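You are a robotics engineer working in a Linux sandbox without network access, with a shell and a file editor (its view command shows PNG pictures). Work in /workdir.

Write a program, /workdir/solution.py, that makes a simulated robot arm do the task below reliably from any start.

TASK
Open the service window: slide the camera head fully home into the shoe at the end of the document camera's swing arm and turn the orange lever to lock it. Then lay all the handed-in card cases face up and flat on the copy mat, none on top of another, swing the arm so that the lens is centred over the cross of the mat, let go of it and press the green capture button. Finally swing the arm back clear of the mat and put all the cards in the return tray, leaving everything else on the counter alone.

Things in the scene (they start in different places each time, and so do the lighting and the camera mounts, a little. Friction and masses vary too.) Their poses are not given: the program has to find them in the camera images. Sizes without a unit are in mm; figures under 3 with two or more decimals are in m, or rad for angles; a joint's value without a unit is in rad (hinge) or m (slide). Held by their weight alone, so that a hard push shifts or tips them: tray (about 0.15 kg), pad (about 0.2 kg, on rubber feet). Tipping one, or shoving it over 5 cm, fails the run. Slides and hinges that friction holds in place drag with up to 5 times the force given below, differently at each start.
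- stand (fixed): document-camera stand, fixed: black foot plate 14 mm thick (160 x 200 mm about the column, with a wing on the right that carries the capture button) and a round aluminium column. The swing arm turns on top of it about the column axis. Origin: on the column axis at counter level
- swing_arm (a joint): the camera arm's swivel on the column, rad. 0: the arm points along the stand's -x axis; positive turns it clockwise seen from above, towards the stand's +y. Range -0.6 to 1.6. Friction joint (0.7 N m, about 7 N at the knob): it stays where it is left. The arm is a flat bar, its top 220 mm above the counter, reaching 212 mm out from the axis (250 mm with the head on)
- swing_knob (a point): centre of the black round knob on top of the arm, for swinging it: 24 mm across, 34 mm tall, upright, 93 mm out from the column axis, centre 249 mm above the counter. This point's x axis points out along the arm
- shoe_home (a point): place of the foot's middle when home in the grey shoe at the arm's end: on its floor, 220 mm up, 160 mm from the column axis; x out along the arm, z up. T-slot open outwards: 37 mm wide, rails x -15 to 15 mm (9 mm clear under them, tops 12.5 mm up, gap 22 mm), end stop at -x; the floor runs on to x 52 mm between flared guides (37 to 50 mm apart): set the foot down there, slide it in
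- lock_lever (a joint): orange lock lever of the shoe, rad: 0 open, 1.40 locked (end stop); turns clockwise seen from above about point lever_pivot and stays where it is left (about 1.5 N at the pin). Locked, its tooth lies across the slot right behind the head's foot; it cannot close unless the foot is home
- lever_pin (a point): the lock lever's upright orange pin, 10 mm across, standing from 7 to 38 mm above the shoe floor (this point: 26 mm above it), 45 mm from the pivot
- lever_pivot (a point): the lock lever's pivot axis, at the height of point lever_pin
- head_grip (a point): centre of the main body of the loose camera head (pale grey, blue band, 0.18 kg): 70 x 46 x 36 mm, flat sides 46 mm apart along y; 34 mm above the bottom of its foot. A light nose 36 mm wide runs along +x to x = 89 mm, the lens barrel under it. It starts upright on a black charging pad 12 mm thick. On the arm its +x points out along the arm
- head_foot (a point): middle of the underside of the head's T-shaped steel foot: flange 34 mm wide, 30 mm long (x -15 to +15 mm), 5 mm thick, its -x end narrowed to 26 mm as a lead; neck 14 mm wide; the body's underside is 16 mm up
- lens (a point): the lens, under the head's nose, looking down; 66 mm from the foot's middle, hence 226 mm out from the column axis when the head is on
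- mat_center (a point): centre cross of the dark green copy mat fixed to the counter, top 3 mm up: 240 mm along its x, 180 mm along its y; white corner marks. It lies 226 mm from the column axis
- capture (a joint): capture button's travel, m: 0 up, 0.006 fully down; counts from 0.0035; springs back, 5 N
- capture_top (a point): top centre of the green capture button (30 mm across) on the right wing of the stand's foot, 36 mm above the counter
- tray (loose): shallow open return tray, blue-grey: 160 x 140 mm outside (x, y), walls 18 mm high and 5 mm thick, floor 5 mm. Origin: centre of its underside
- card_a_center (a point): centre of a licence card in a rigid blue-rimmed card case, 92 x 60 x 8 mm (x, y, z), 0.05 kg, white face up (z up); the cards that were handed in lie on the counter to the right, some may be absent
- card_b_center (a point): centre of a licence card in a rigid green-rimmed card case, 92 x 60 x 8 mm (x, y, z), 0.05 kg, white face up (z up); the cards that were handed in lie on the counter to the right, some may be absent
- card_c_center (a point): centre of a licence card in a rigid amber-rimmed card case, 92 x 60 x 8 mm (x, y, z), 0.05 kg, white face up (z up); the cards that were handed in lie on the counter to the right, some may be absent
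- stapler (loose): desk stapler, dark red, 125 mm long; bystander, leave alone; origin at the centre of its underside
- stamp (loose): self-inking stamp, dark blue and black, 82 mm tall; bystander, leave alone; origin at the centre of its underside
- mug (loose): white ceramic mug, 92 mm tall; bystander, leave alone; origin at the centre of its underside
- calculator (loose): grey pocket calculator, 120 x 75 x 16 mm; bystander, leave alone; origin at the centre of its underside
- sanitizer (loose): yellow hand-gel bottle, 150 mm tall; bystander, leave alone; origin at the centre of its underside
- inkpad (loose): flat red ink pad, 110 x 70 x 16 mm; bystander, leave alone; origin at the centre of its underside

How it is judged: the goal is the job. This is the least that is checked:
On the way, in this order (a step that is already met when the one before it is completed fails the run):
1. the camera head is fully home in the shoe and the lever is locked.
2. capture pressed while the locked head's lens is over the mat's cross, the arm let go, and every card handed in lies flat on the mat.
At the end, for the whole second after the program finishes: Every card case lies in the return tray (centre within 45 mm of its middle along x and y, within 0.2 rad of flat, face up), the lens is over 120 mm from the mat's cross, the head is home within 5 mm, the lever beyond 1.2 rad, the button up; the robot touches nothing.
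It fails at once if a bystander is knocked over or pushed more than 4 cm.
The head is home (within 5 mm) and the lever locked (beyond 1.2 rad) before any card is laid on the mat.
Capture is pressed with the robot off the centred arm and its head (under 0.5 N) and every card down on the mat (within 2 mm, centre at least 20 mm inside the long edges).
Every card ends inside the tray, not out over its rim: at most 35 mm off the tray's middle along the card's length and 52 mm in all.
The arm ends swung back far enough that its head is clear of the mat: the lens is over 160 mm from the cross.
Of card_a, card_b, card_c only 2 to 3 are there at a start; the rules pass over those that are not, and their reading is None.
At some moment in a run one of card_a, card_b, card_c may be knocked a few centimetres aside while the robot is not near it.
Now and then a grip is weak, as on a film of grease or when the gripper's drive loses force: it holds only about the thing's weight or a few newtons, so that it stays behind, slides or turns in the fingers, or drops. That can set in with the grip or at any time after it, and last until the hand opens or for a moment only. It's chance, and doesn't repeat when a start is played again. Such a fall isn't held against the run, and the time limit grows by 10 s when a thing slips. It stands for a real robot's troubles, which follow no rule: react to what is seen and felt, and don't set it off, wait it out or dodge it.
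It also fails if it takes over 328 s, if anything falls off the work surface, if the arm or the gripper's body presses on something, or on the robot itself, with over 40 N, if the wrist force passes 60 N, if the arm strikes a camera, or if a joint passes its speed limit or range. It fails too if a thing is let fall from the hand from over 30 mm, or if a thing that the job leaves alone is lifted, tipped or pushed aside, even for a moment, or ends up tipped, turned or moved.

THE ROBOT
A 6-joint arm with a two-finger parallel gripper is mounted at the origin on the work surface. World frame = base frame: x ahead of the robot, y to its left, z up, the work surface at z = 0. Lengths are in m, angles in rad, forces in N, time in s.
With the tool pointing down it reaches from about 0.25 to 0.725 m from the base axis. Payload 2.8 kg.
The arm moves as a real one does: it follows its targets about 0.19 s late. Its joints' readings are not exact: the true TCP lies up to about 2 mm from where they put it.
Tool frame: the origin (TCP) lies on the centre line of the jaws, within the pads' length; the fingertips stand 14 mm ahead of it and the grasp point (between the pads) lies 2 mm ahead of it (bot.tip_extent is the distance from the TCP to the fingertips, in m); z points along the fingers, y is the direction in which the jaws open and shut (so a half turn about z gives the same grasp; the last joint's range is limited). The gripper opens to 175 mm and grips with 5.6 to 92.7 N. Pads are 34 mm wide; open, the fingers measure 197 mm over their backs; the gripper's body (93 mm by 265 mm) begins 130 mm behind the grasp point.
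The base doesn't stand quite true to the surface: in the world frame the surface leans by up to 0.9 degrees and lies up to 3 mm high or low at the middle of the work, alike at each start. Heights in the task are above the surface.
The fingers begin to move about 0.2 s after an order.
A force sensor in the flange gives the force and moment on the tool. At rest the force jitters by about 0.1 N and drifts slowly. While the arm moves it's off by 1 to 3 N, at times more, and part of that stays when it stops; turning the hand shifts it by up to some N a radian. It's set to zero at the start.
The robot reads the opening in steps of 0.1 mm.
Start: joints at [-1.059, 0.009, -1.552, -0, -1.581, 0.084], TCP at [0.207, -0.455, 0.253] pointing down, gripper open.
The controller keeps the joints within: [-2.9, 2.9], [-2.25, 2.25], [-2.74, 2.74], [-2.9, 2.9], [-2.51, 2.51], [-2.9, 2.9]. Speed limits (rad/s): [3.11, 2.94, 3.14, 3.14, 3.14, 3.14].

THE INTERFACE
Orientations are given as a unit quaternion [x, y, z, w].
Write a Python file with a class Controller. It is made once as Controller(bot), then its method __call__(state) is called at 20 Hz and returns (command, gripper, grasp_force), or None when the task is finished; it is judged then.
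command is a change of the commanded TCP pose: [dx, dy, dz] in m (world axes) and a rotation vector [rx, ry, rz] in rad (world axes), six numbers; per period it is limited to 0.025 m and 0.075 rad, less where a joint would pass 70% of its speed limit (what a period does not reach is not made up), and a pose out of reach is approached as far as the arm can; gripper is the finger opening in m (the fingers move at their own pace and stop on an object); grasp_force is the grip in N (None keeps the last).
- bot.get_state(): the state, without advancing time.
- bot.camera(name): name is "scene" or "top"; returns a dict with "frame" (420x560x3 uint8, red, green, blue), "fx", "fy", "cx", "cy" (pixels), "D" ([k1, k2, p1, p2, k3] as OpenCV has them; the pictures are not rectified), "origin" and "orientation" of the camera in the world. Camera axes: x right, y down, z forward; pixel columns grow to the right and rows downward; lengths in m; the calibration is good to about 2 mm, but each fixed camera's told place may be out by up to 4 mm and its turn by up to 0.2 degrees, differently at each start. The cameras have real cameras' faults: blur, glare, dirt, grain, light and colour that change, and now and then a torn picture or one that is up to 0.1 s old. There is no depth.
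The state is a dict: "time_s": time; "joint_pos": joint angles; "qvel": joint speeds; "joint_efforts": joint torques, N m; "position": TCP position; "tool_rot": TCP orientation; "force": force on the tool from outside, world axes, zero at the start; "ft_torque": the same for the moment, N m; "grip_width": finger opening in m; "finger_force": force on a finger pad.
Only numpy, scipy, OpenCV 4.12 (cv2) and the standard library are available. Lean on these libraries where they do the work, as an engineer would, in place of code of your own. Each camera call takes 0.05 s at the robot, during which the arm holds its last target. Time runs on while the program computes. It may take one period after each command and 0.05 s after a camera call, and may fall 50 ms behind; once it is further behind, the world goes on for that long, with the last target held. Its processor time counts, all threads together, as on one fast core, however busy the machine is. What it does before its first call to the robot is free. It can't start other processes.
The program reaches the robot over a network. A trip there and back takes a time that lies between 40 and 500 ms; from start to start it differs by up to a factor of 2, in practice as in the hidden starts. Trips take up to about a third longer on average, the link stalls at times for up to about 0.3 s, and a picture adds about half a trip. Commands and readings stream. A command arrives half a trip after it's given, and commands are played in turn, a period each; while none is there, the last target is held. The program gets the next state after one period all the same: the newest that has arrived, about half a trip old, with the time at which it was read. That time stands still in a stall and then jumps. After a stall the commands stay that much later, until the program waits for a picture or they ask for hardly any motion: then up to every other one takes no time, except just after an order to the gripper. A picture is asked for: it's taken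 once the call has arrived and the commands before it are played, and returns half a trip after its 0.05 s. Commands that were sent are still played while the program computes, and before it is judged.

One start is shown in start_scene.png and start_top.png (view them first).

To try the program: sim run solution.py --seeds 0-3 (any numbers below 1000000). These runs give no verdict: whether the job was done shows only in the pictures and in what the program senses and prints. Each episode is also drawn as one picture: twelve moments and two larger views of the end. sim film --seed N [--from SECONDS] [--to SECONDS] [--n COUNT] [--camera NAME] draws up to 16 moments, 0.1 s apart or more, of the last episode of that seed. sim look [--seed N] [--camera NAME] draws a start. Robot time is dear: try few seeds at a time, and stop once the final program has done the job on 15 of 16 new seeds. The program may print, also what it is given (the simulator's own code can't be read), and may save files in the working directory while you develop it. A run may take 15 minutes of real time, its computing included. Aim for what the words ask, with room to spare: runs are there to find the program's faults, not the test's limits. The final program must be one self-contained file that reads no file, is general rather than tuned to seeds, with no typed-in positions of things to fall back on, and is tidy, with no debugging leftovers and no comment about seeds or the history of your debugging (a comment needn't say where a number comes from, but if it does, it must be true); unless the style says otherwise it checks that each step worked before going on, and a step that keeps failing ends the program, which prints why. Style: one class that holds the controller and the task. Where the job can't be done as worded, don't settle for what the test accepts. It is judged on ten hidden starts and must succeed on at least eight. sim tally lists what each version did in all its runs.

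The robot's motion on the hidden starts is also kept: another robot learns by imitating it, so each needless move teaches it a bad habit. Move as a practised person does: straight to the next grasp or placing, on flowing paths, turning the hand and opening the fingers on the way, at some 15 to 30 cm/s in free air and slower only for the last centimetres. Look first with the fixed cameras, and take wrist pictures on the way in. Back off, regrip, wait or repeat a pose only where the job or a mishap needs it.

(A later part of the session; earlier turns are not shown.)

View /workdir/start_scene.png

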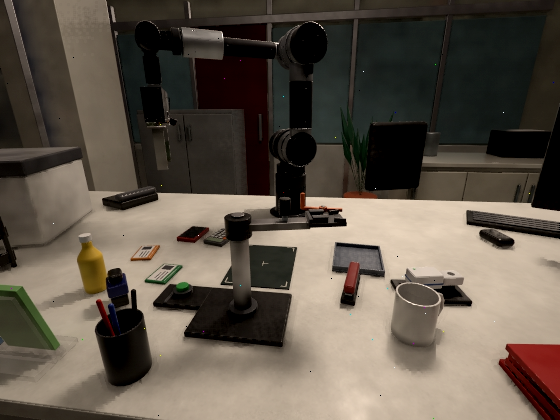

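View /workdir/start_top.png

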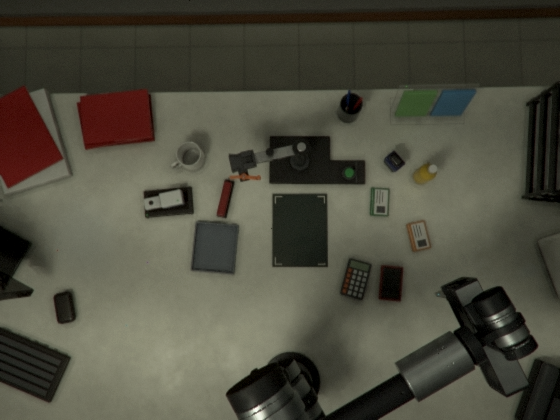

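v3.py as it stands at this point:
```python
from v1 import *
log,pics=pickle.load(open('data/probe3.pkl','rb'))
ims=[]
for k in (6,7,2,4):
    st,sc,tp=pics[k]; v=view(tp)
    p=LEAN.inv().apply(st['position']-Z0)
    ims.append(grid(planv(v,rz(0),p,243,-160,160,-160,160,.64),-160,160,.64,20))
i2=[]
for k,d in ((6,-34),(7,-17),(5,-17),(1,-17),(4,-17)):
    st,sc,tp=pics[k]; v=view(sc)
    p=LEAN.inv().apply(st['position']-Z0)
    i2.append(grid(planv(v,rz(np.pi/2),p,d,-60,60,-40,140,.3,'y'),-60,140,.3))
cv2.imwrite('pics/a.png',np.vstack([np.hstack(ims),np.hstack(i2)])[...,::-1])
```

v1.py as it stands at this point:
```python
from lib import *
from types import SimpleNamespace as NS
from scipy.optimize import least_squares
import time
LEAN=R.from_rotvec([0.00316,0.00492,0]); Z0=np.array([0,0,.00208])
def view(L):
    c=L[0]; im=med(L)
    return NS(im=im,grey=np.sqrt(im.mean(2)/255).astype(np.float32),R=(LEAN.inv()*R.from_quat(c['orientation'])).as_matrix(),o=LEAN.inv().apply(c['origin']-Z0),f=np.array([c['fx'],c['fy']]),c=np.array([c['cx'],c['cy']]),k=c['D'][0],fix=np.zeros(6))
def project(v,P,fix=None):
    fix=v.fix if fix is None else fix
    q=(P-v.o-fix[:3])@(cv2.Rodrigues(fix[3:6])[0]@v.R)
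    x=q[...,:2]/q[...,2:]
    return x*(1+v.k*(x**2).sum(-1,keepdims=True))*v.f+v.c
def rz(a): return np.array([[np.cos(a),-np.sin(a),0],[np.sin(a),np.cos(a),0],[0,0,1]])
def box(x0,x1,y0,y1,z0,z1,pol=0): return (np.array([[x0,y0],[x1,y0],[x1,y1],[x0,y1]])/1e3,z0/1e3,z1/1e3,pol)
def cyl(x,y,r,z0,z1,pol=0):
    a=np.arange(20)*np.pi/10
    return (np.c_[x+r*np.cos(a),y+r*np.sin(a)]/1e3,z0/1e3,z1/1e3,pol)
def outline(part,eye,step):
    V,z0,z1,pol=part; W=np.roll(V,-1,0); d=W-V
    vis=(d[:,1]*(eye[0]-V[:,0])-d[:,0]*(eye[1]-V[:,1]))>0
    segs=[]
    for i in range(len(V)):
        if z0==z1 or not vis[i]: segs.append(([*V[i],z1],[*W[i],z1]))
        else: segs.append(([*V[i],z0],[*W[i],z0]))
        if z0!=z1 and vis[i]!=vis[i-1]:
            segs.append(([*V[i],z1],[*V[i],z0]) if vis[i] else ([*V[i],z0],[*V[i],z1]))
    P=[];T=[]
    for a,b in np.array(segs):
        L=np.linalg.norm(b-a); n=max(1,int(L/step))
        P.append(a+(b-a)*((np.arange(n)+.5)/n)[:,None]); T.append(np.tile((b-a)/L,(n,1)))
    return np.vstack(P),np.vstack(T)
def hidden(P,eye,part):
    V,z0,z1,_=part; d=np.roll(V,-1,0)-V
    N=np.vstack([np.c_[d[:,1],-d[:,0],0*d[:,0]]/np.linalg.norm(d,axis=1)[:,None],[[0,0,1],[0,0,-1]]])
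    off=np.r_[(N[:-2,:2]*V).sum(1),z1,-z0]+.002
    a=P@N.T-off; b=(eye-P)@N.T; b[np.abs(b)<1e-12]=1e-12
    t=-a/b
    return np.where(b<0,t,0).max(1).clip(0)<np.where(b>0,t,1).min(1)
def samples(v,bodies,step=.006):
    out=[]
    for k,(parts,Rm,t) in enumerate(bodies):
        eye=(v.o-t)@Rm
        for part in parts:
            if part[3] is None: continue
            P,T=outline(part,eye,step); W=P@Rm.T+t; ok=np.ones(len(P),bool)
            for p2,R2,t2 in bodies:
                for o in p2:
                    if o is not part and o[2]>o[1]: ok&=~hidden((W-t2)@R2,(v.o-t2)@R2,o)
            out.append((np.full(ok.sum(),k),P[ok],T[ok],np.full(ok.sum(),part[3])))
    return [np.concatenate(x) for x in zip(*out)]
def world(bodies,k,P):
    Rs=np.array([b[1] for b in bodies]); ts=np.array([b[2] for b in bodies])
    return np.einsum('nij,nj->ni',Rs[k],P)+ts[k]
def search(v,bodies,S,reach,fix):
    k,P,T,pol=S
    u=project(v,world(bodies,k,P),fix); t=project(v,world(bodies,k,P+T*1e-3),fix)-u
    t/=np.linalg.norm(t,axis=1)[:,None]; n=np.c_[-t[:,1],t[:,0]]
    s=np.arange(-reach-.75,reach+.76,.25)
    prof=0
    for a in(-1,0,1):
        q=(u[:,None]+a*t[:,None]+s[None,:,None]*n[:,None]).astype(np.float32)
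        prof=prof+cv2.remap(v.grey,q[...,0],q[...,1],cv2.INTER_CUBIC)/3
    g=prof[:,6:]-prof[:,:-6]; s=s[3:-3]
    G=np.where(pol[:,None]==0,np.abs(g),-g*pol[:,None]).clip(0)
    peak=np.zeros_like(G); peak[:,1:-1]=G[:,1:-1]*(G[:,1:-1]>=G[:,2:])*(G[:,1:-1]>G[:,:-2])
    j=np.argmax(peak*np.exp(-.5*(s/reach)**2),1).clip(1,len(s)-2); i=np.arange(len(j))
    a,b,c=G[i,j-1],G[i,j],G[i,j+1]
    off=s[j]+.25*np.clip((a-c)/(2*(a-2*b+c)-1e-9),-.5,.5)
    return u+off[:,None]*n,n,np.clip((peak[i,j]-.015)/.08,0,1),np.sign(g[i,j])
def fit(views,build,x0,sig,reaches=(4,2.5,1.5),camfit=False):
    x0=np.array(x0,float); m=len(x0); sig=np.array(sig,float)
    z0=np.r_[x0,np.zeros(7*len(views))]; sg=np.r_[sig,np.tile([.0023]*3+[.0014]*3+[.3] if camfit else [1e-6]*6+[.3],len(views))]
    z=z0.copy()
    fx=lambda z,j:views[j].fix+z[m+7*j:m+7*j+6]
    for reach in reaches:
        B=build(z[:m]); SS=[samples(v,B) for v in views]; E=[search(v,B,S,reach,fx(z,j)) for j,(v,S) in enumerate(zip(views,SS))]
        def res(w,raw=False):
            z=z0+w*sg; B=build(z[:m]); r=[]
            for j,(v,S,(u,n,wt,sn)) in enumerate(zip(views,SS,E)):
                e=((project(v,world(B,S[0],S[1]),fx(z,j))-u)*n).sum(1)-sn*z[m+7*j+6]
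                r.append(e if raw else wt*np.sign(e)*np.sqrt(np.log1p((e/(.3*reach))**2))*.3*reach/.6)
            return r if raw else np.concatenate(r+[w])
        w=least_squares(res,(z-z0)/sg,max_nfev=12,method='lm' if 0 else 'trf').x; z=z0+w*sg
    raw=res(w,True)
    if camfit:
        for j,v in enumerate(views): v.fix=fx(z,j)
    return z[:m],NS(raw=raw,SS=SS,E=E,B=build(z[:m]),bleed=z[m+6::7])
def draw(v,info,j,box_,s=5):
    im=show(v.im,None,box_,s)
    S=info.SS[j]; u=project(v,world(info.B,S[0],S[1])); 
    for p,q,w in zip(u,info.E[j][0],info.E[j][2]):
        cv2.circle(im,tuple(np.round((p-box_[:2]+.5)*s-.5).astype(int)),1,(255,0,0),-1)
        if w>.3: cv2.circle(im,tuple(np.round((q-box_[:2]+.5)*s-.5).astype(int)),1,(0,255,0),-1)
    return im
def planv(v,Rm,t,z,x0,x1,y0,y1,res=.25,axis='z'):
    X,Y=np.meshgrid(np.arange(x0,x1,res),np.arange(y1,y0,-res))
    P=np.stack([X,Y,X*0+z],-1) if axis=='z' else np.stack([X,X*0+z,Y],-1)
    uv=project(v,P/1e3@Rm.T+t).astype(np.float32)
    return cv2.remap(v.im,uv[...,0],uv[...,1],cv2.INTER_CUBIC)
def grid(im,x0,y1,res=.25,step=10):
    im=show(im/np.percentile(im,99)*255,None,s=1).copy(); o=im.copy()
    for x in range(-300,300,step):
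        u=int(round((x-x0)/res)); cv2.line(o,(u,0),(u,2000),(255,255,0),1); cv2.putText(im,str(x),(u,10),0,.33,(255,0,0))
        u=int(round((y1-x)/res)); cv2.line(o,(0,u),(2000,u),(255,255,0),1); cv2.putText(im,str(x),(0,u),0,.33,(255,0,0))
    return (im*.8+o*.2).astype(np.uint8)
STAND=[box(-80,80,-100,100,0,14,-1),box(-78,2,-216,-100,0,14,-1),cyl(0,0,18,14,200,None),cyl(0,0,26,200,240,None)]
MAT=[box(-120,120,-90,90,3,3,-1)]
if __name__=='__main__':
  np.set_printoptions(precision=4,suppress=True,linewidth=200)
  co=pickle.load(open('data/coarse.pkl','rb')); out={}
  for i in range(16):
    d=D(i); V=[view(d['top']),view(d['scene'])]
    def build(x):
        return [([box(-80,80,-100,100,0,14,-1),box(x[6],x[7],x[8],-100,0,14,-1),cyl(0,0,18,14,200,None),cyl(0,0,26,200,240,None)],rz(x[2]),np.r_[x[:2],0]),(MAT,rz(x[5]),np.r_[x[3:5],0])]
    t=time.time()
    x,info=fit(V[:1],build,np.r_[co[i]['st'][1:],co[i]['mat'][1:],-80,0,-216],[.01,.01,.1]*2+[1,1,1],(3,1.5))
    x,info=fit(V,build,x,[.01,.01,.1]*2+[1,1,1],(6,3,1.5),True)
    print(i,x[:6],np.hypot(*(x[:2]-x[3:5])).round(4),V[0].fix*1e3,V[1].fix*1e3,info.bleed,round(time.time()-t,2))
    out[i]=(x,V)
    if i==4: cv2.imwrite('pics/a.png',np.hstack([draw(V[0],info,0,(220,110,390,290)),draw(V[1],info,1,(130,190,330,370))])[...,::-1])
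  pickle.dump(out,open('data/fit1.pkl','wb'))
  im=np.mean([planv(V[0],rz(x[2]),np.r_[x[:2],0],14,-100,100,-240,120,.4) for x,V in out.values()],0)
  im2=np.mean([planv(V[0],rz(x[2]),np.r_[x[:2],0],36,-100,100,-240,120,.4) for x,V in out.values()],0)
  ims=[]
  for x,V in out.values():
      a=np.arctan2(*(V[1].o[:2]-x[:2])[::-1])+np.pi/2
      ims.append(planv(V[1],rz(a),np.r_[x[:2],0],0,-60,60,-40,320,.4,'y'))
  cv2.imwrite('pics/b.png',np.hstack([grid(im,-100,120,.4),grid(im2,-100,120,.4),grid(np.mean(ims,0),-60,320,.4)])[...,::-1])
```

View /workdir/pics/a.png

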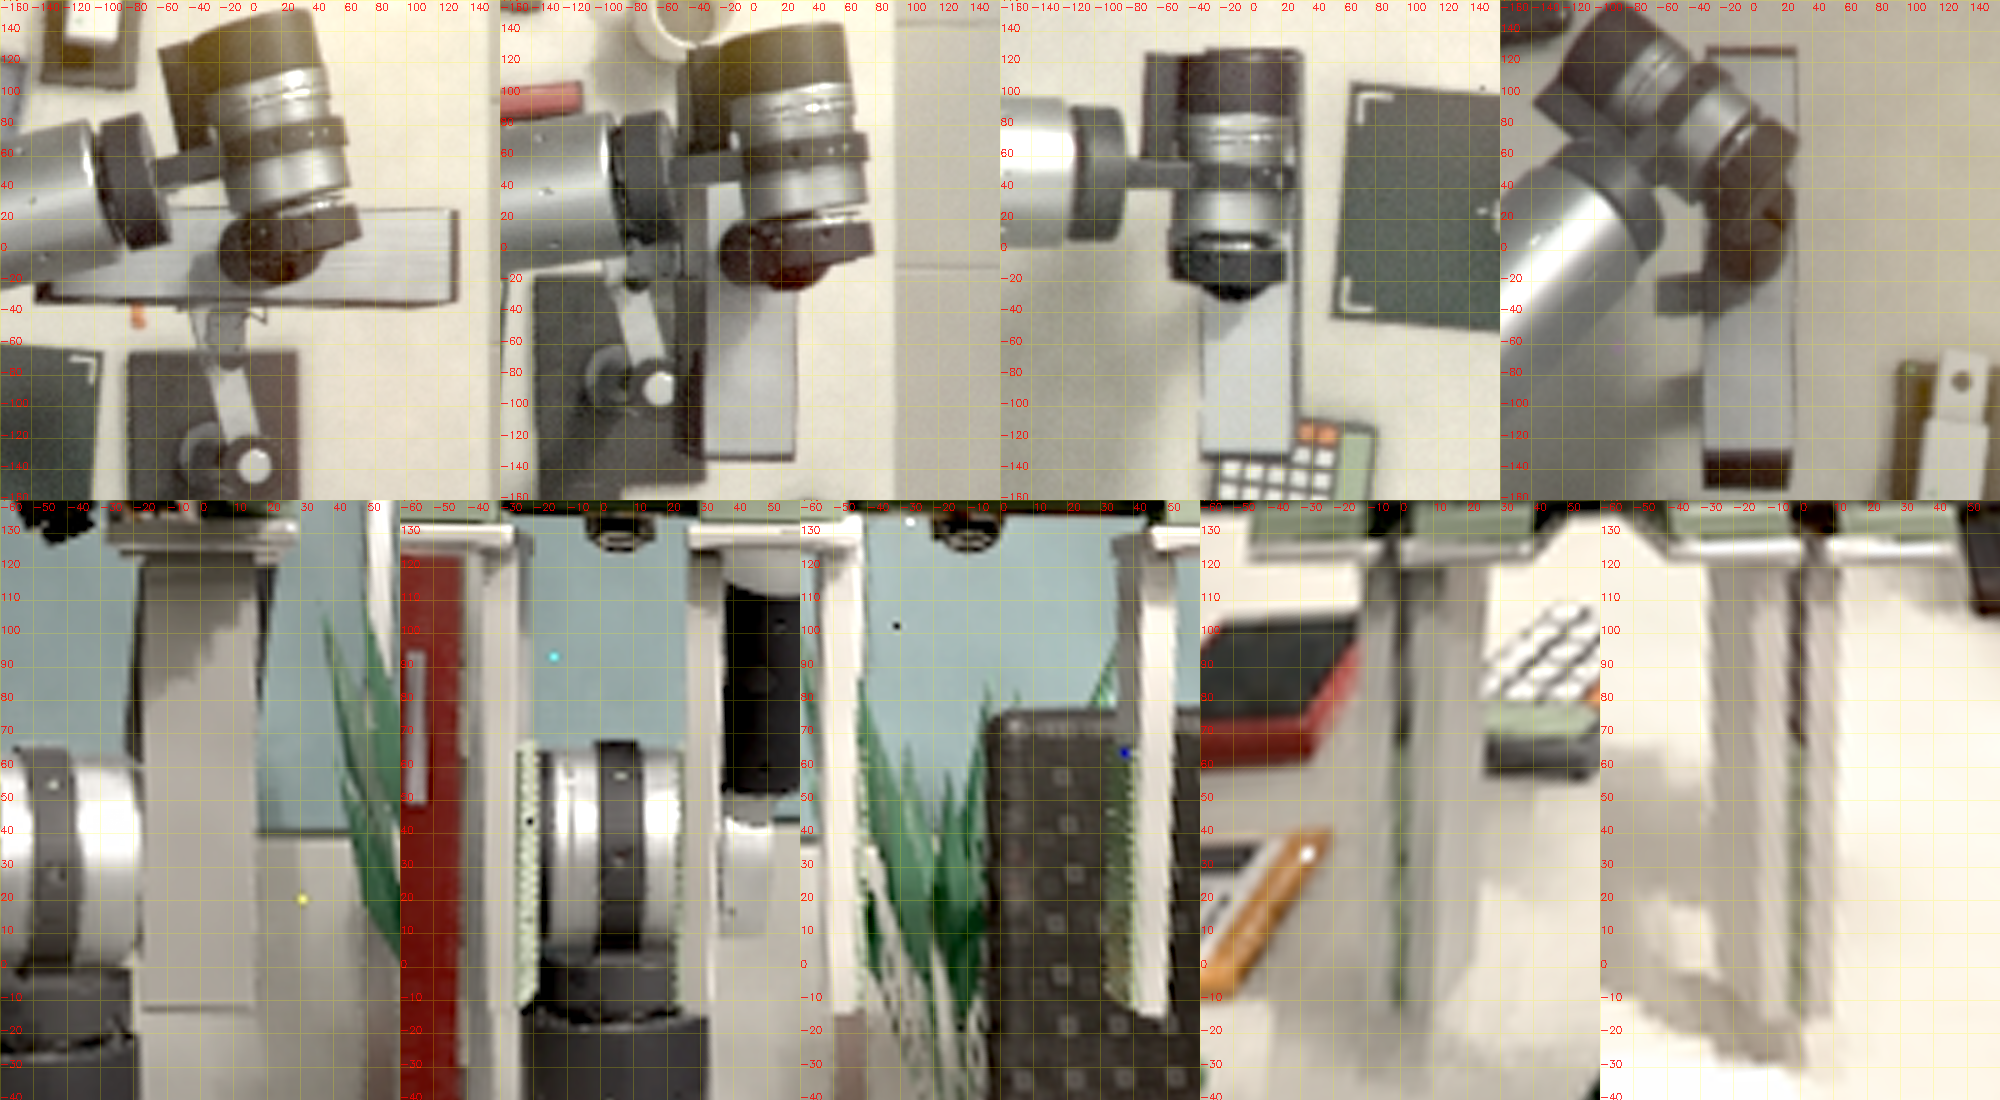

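```bash
cd /workdir; cat > v5.py <<'E'
from v1 import *
np.set_printoptions(precision=1,suppress=True,linewidth=220)
F=pickle.load(open('data/fit2.pkl','rb'))
MAT=[box(-120,120,-90,90,0,3,-1)]
CARD=[box(-41.5,41.5,-25.5,17.5,8,8,1),box(-35,-14,-18,9,8,8,-1)]
HEAD=[box(-35,35,-23,23,52,52,1),box(35,89,-18,18,44,44,1),cyl(66,0,7,45,45,-1)]
rows=[]
for i in range(16):
    x,V,h,k,t=F[i]
    for v in V: v.fix=np.zeros(6)
    r=[]
    for M,p,z in ((MAT,x[3:6],0),(STAND[:0]+[box(-75,85,-100,100,0,14,-1),box(-75,5,-215,-100,0,14,-1)],x[:3],0),(CARD,k,0),(HEAD,h,.012),([cyl(0,0,27,190,232,-1),cyl(0,0,13,236,236,1)],x[:3],0)):
        q,info=fit(V,lambda q:[(M,rz(q[2]),np.r_[q[:2],q[3]+z])],np.r_[p,0],[.01,.01,.1,.01],(4,2.5,1.5,1.5))
        r.append(q[3]*1e3)
    rows.append(r); print(i,np.array(r))
print(np.mean(rows,0),np.std(rows,0))
ims=[]
for j in (0,1):
  ims.append(grid(np.mean([planv(V[j],rz(x[5]),np.r_[x[3:5],0],3,-140,140,-110,110,.3) for x,V,*_ in F.values()],0),-140,110,.3))
i2=[]
for j in (0,1):
  i2.append(grid(np.mean([planv(V[j],rz(x[2]),np.r_[x[:2],0],14,-140,140,-230,110,.3) for x,V,*_ in F.values()],0),-140,110,.3))
cv2.imwrite('pics/a.png',np.vstack([np.hstack(ims),np.hstack(i2)])[...,::-1])
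E
python3 v5.py
```

View /workdir/pics/a.png

```text
0 [9.  8.2 8.1 5.9 5.8]
1 [-3.9 -3.4 -2.4 -6.7  0.1]
2 [ 2.1  1.4 -0.9  0.7 -0.8]
3 [-0.5  0.2 -3.4 -2.1 -0.2]
4 [ 5.9  6.4 10.4  3.8  4.7]
5 [ 1.7  1.1  1.3 -1.   1.4]
6 [-0.9 -0.4 -0.7 -1.2  0.1]
7 [5.3 6.3 1.7 2.1 3.4]
8 [-4.1 -2.4 -3.9 -5.4 -2.5]
9 [3.6 2.7 1.7 3.1 2.6]
10 [-0.9  0.1 -0.8 -1.5 -0.3]
11 [-1.5 -2.1  0.7 -4.7 -1.2]
12 [-1.9 -1.4 -0.6 -5.6 -1.6]
13 [6.2 6.2 4.6 1.9 4. ]
14 [-1.5 -0.9 -1.2 -3.  -0.4]
15 [-2.  -1.8 -0.3 -4.5 -1.4]
[ 1.   1.3  0.9 -1.1  0.9] [3.8 3.5 3.8 3.6 2.4]
```

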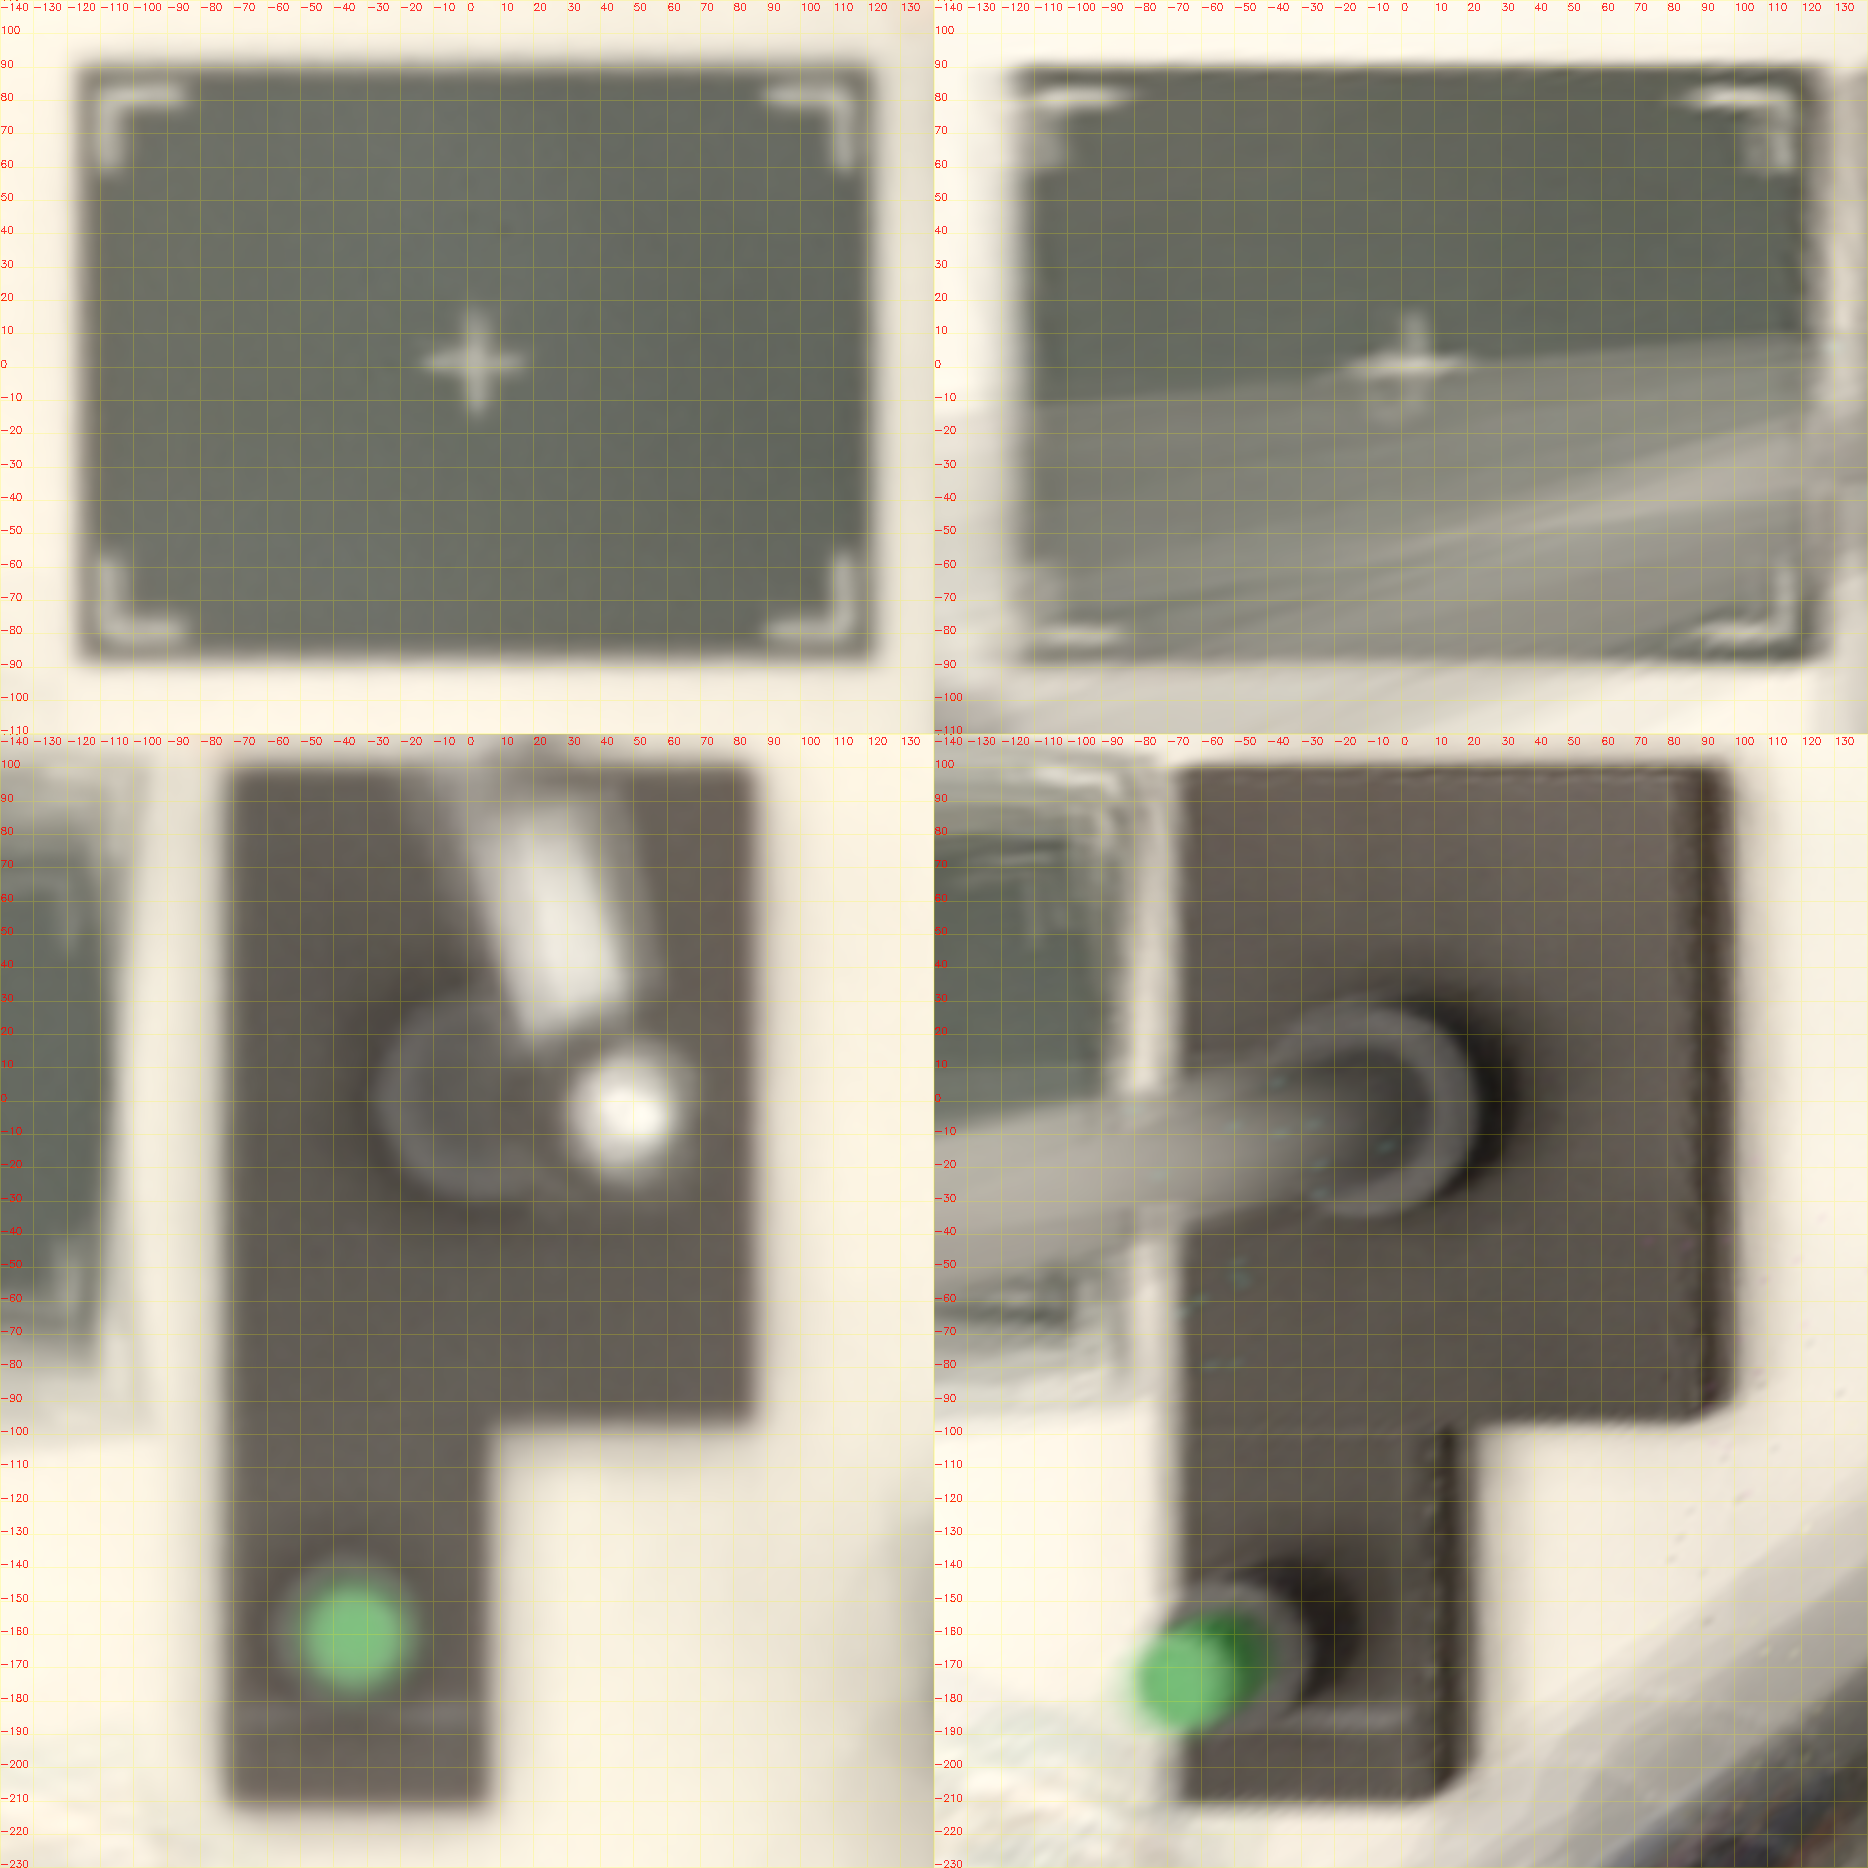

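```bash
cd /workdir; cat > v3.py <<'E'
from v1 import *
F=pickle.load(open('data/fit2.pkl','rb'))
st=D(0)['st']; p=LEAN.inv().apply(st['position']-Z0); Rm=(LEAN.inv()*R.from_quat(st['tool_rot'])*R.from_euler('x',np.pi)).as_matrix()
ims=[]
for i in (1,12):
  row=[]
  for j,b,s in ((0,(420,260,560,420),6),(1,(110,60,215,180),8)):
    v=F[i][1][j]; v.fix=np.zeros(6)
    B=[([box(-30,30,-130,130,145,245,-1),box(-17,17,-98.5,-87.5,-14,125,0),box(-17,17,87.5,98.5,-14,125,0)],Rm,p)]
    S=samples(v,B); im=show(v.im,None,b,s)
    for u in project(v,world(B,S[0],S[1])): cv2.circle(im,tuple(np.round((u-b[:2]+.5)*s-.5).astype(int)),1,(255,0,0),-1)
    row.append(im)
  ims.append(np.hstack(row))
cv2.imwrite('pics/a.png',np.vstack(ims)[...,::-1])
E
python3 v3.py
```

View /workdir/pics/a.png

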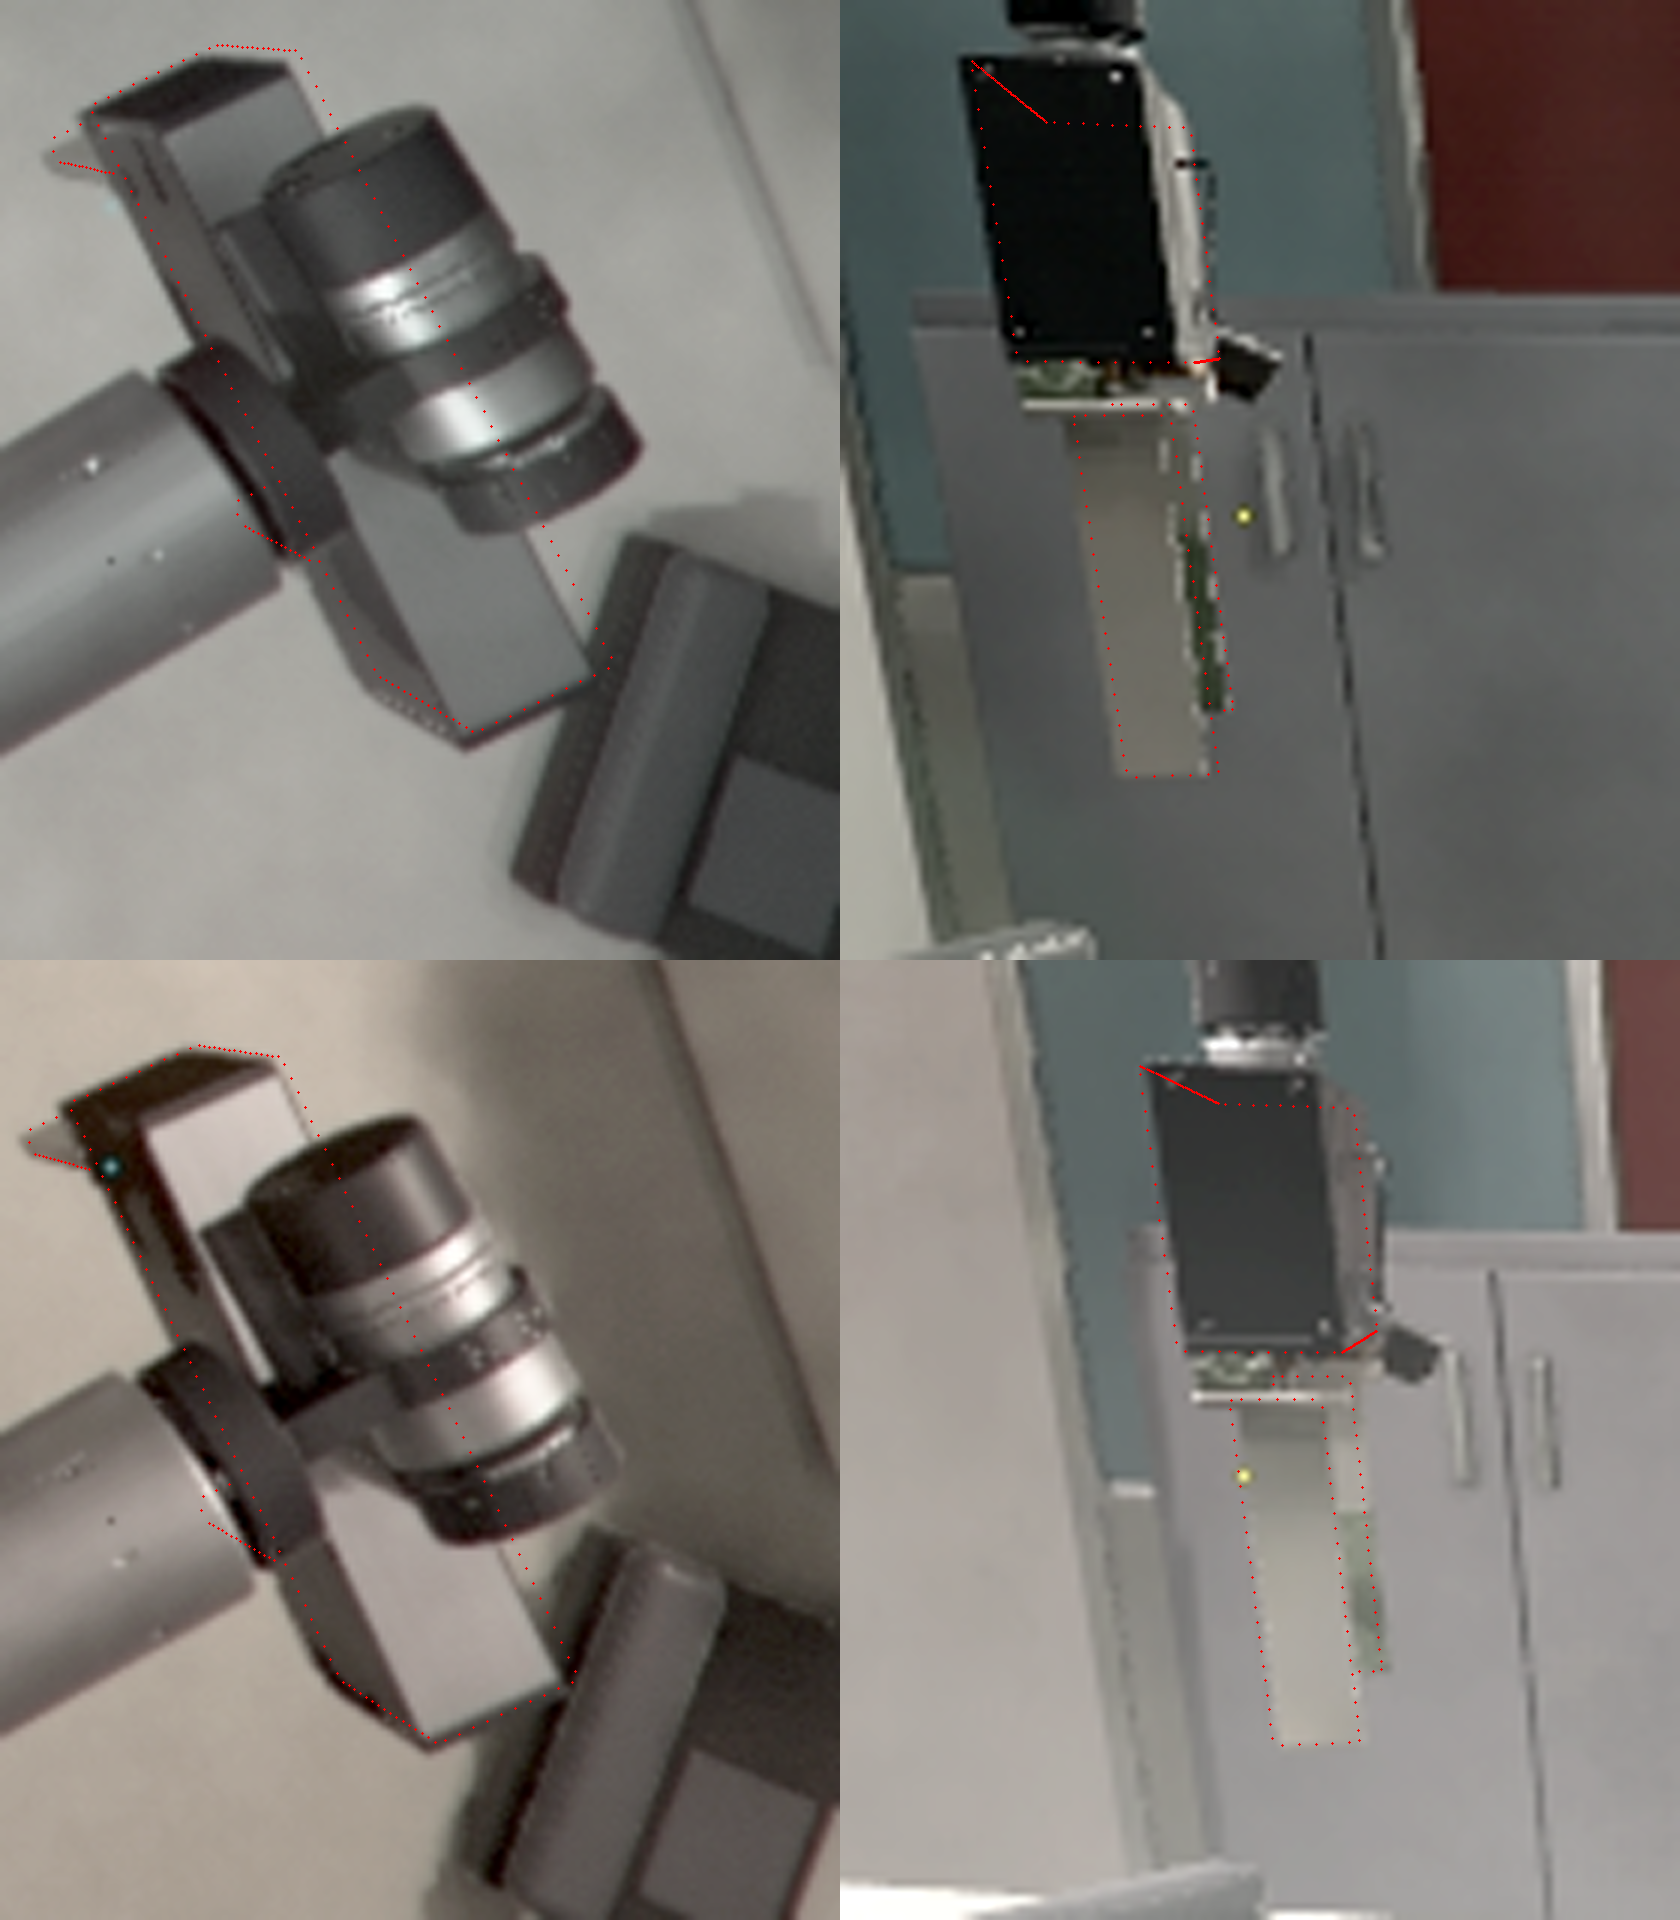

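```bash
cd /workdir; python3 - <<'E'
s=open('v1.py').read()
s=s.replace("""        if z0==z1 or not vis[i]: segs.append(([*V[i],z1],[*W[i],z1]))
        else: segs.append(([*V[i],z0],[*W[i],z0]))
""","""        if z0==z1: segs.append(([*V[i],z1],[*W[i],z1])); continue
        if vis[i]!=(eye[2]>z1): segs.append(([*W[i],z1],[*V[i],z1]) if vis[i] else ([*V[i],z1],[*W[i],z1]))
        if vis[i]!=(eye[2]<z0): segs.append(([*V[i],z0],[*W[i],z0]) if vis[i] else ([*W[i],z0],[*V[i],z0]))
""")
open('v1.py','w').write(s)
E
cat > v6.py <<'E'
from v1 import *
np.set_printoptions(precision=1,suppress=True,linewidth=220)
F=pickle.load(open('data/fit2.pkl','rb'))
st=D(0)['st']; p=LEAN.inv().apply(st['position']-Z0); Rm=(LEAN.inv()*R.from_quat(st['tool_rot'])*R.from_euler('x',np.pi)).as_matrix()
def model(d): return [box(d[0],d[1],90,d[3],d[4],d[5],-1),box(d[0],d[1],d[2],-90,d[4],d[5],-1),box(d[0],d[1],-90,90,d[4],d[5],None)]
for j in (0,1):
  d=np.array([-33,27,-132,130,145,245.])
  for it in range(3):
    data=[];offs=[]
    for i in range(16):
        v=F[i][1][j]; v.fix=np.zeros(6)
        q,info=fit([v],lambda q:[(model(d),Rm,p+q)],np.zeros(3),[.003,.003,.0001] if j==0 else [.0001,.003,.003],(3,2,1.5))
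        offs.append(q*1e3); S=info.SS[0]; data.append((v,S,info.E[0],q))
    def res(e):
        r=[]
        for v,S,(u,n,w,sn),q in data:
            P=S[1]*1e3; lo=d[0::2]; hi=d[1::2]; P=e[0::2]+(P-lo)/(hi-lo)*(e[1::2]-e[0::2])
            r.append(w*(((project(v,P/1e3@Rm.T+p+q-np.mean(offs,0)/1e3)-u)*n).sum(1)-.2*sn))
        return np.r_[np.concatenate(r),(e-d)*.5]
    d=least_squares(res,d,loss='cauchy',f_scale=.5).x
    print(j,d,np.mean(offs,0),np.std(offs,0),[np.median(np.abs(info.raw[0]))])
  print(np.array(offs).T)
  if j==0: T=np.array(offs); im=draw(v,info,0,(420,260,560,420),6)
  else: Sx=np.array(offs); cv2.imwrite('pics/a.png',np.hstack([im,draw(v,info,0,(110,60,215,180),8)])[...,::-1])
MAT=[box(-120,120,-90,90,0,3,-1)]
df=[]
for i in range(16):
    x,V,*_=F[i]
    a=[fit([v],lambda q:[(MAT,rz(q[2]),np.r_[q[:2],0])],x[3:6],[.01,.01,.1],(4,2.5,1.5))[0] for v in V]
    df.append((a[0]-a[1])[:2]*1e3)
df=np.array(df); print(df.T)
for k,X in ((0,np.c_[T[:,0],Sx[:,2],np.ones(16)]),(1,np.c_[T[:,1],Sx[:,1],np.ones(16)])):
    c=np.linalg.lstsq(X,df[:,k],rcond=None)[0]; print(c,df[:,k].std(),(X@c-df[:,k]).std())
E
python3 v6.py
```

View /workdir/pics/a.png

```text
0 [ -32.3   29.4 -132.1  131.4  144.8  248.6] [ 0.8 -1.9  0. ] [3.  2.9 0. ] [np.float64(0.14954233720734872)]
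0 [ -32.3   29.4 -132.1  131.4  144.6  248.8] [-0. -0. -0.] [3.1 2.9 0. ] [np.float64(0.15943433273019467)]
0 [ -32.3   29.4 -132.1  131.3  144.4  248.8] [-0.  0. -0.] [3.1 2.9 0. ] [np.float64(0.15336492879775587)]
[[ 2.9 -4.8  1.7  0.5 -1.3 -1.9 -1.5  2.7 -2.6  4.4 -0.  -3.9 -1.7  7.2 -1.7 -0.5]
 [ 1.1  4.8 -2.4 -4.8  4.2  0.5 -1.7 -2.5 -5.4  0.8  2.5 -3.   2.3  2.1  0.5  1. ]
 [-0.  -0.   0.   0.  -0.  -0.  -0.  -0.   0.  -0.  -0.   0.  -0.  -0.  -0.  -0. ]]
1 [ -29.2   30.9 -132.2  130.4  144.6  248. ] [ 0.  -3.   1.4] [0.  2.8 2.2] [np.float64(0.19462828122808634)]
1 [ -29.9   28.  -132.4  155.1  144.7  246.4] [-0.   0.5 -0.2] [0.  2.8 2.4] [np.float64(0.18751470068823833)]
1 [ -31.    24.3 -132.7  185.9  144.2  243.9] [-0.   0.3 -0.7] [0.  3.1 2.5] [np.float64(0.16593936291019512)]
[[-0.   0.  -0.   0.  -0.   0.   0.  -0.   0.  -0.  -0.   0.  -0.  -0.  -0.  -0. ]
 [ 1.  -4.5  0.8 -1.7  1.5 -4.3 -4.1  5.7 -1.7  3.7  3.8 -1.7  4.4  1.4 -0.2  0.6]
 [ 3.8 -2.2 -3.3 -0.1  3.9  3.1  0.6  0.3 -1.5 -4.1 -0.8 -1.1 -2.3 -1.1 -1.5 -4.6]]
[[14.5 -7.8  3.7 -0.2  9.6  2.5 -1.4 10.3 -6.8  6.9 -1.  -3.7 -3.5 10.3 -3.2 -3.7]
 [ 4.4  9.7 -4.2 -4.   5.2  3.6 -0.3 -3.7 -3.7 -0.3 -1.5  1.4  2.2  3.5  1.   3.1]]
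[1.7 1.4 2.7] 6.592326302158488 2.331558185937007
[ 1.1 -0.5  1.2] 3.787153081358549 1.5381456294619402
```

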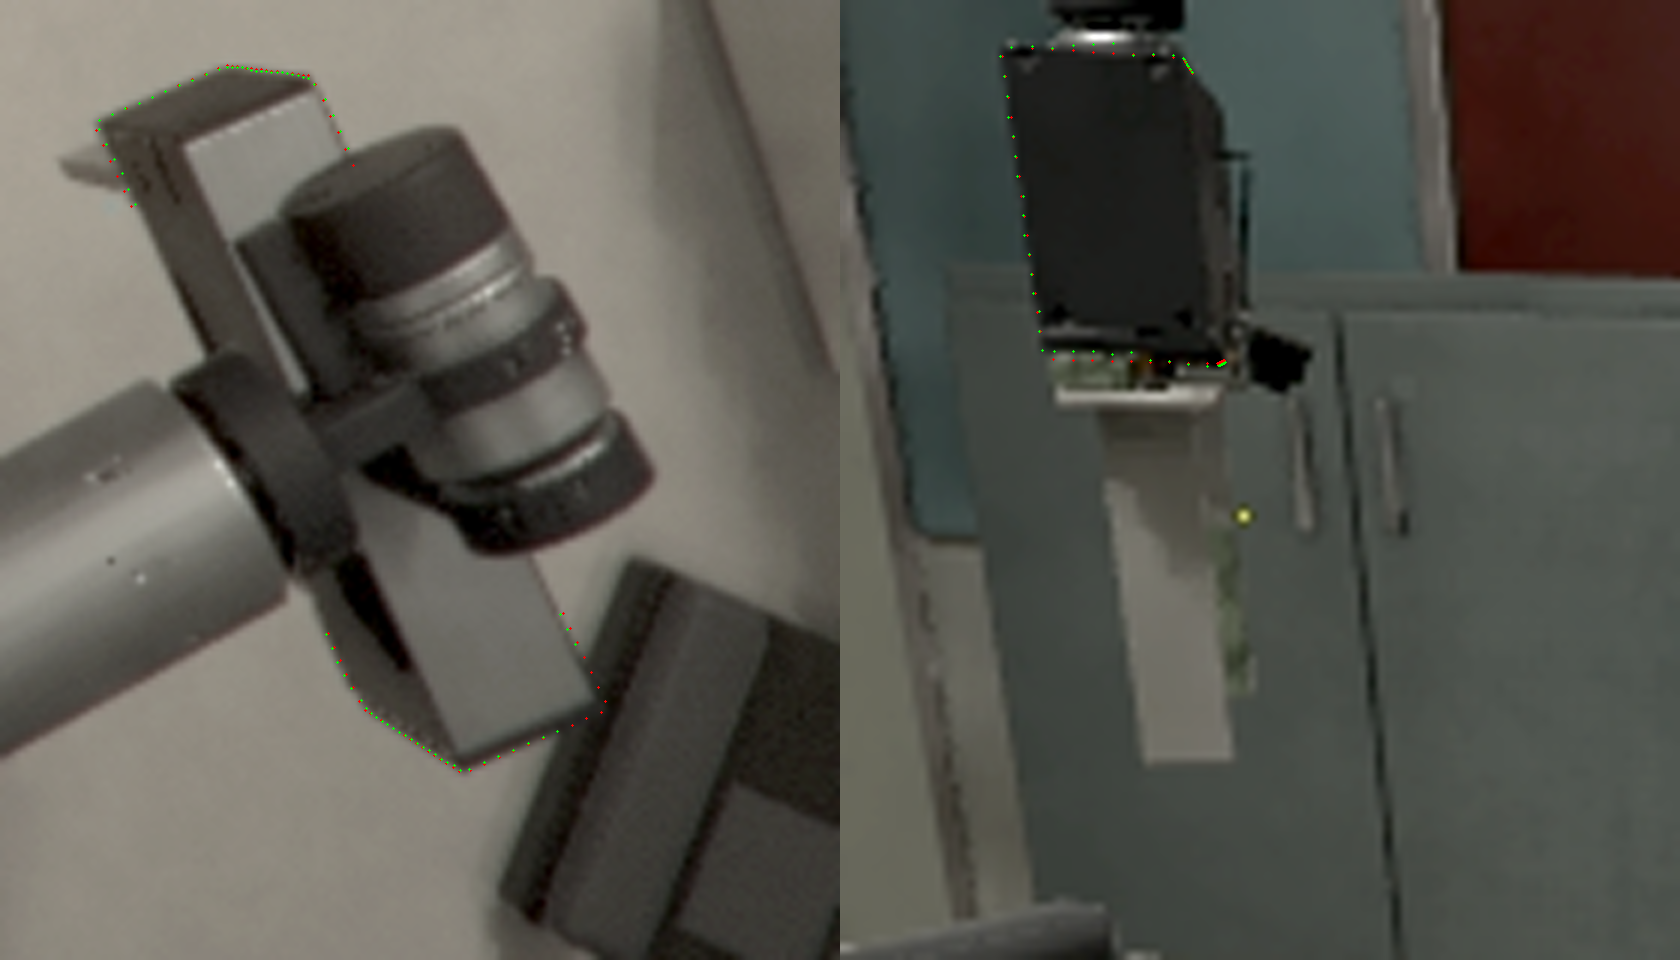

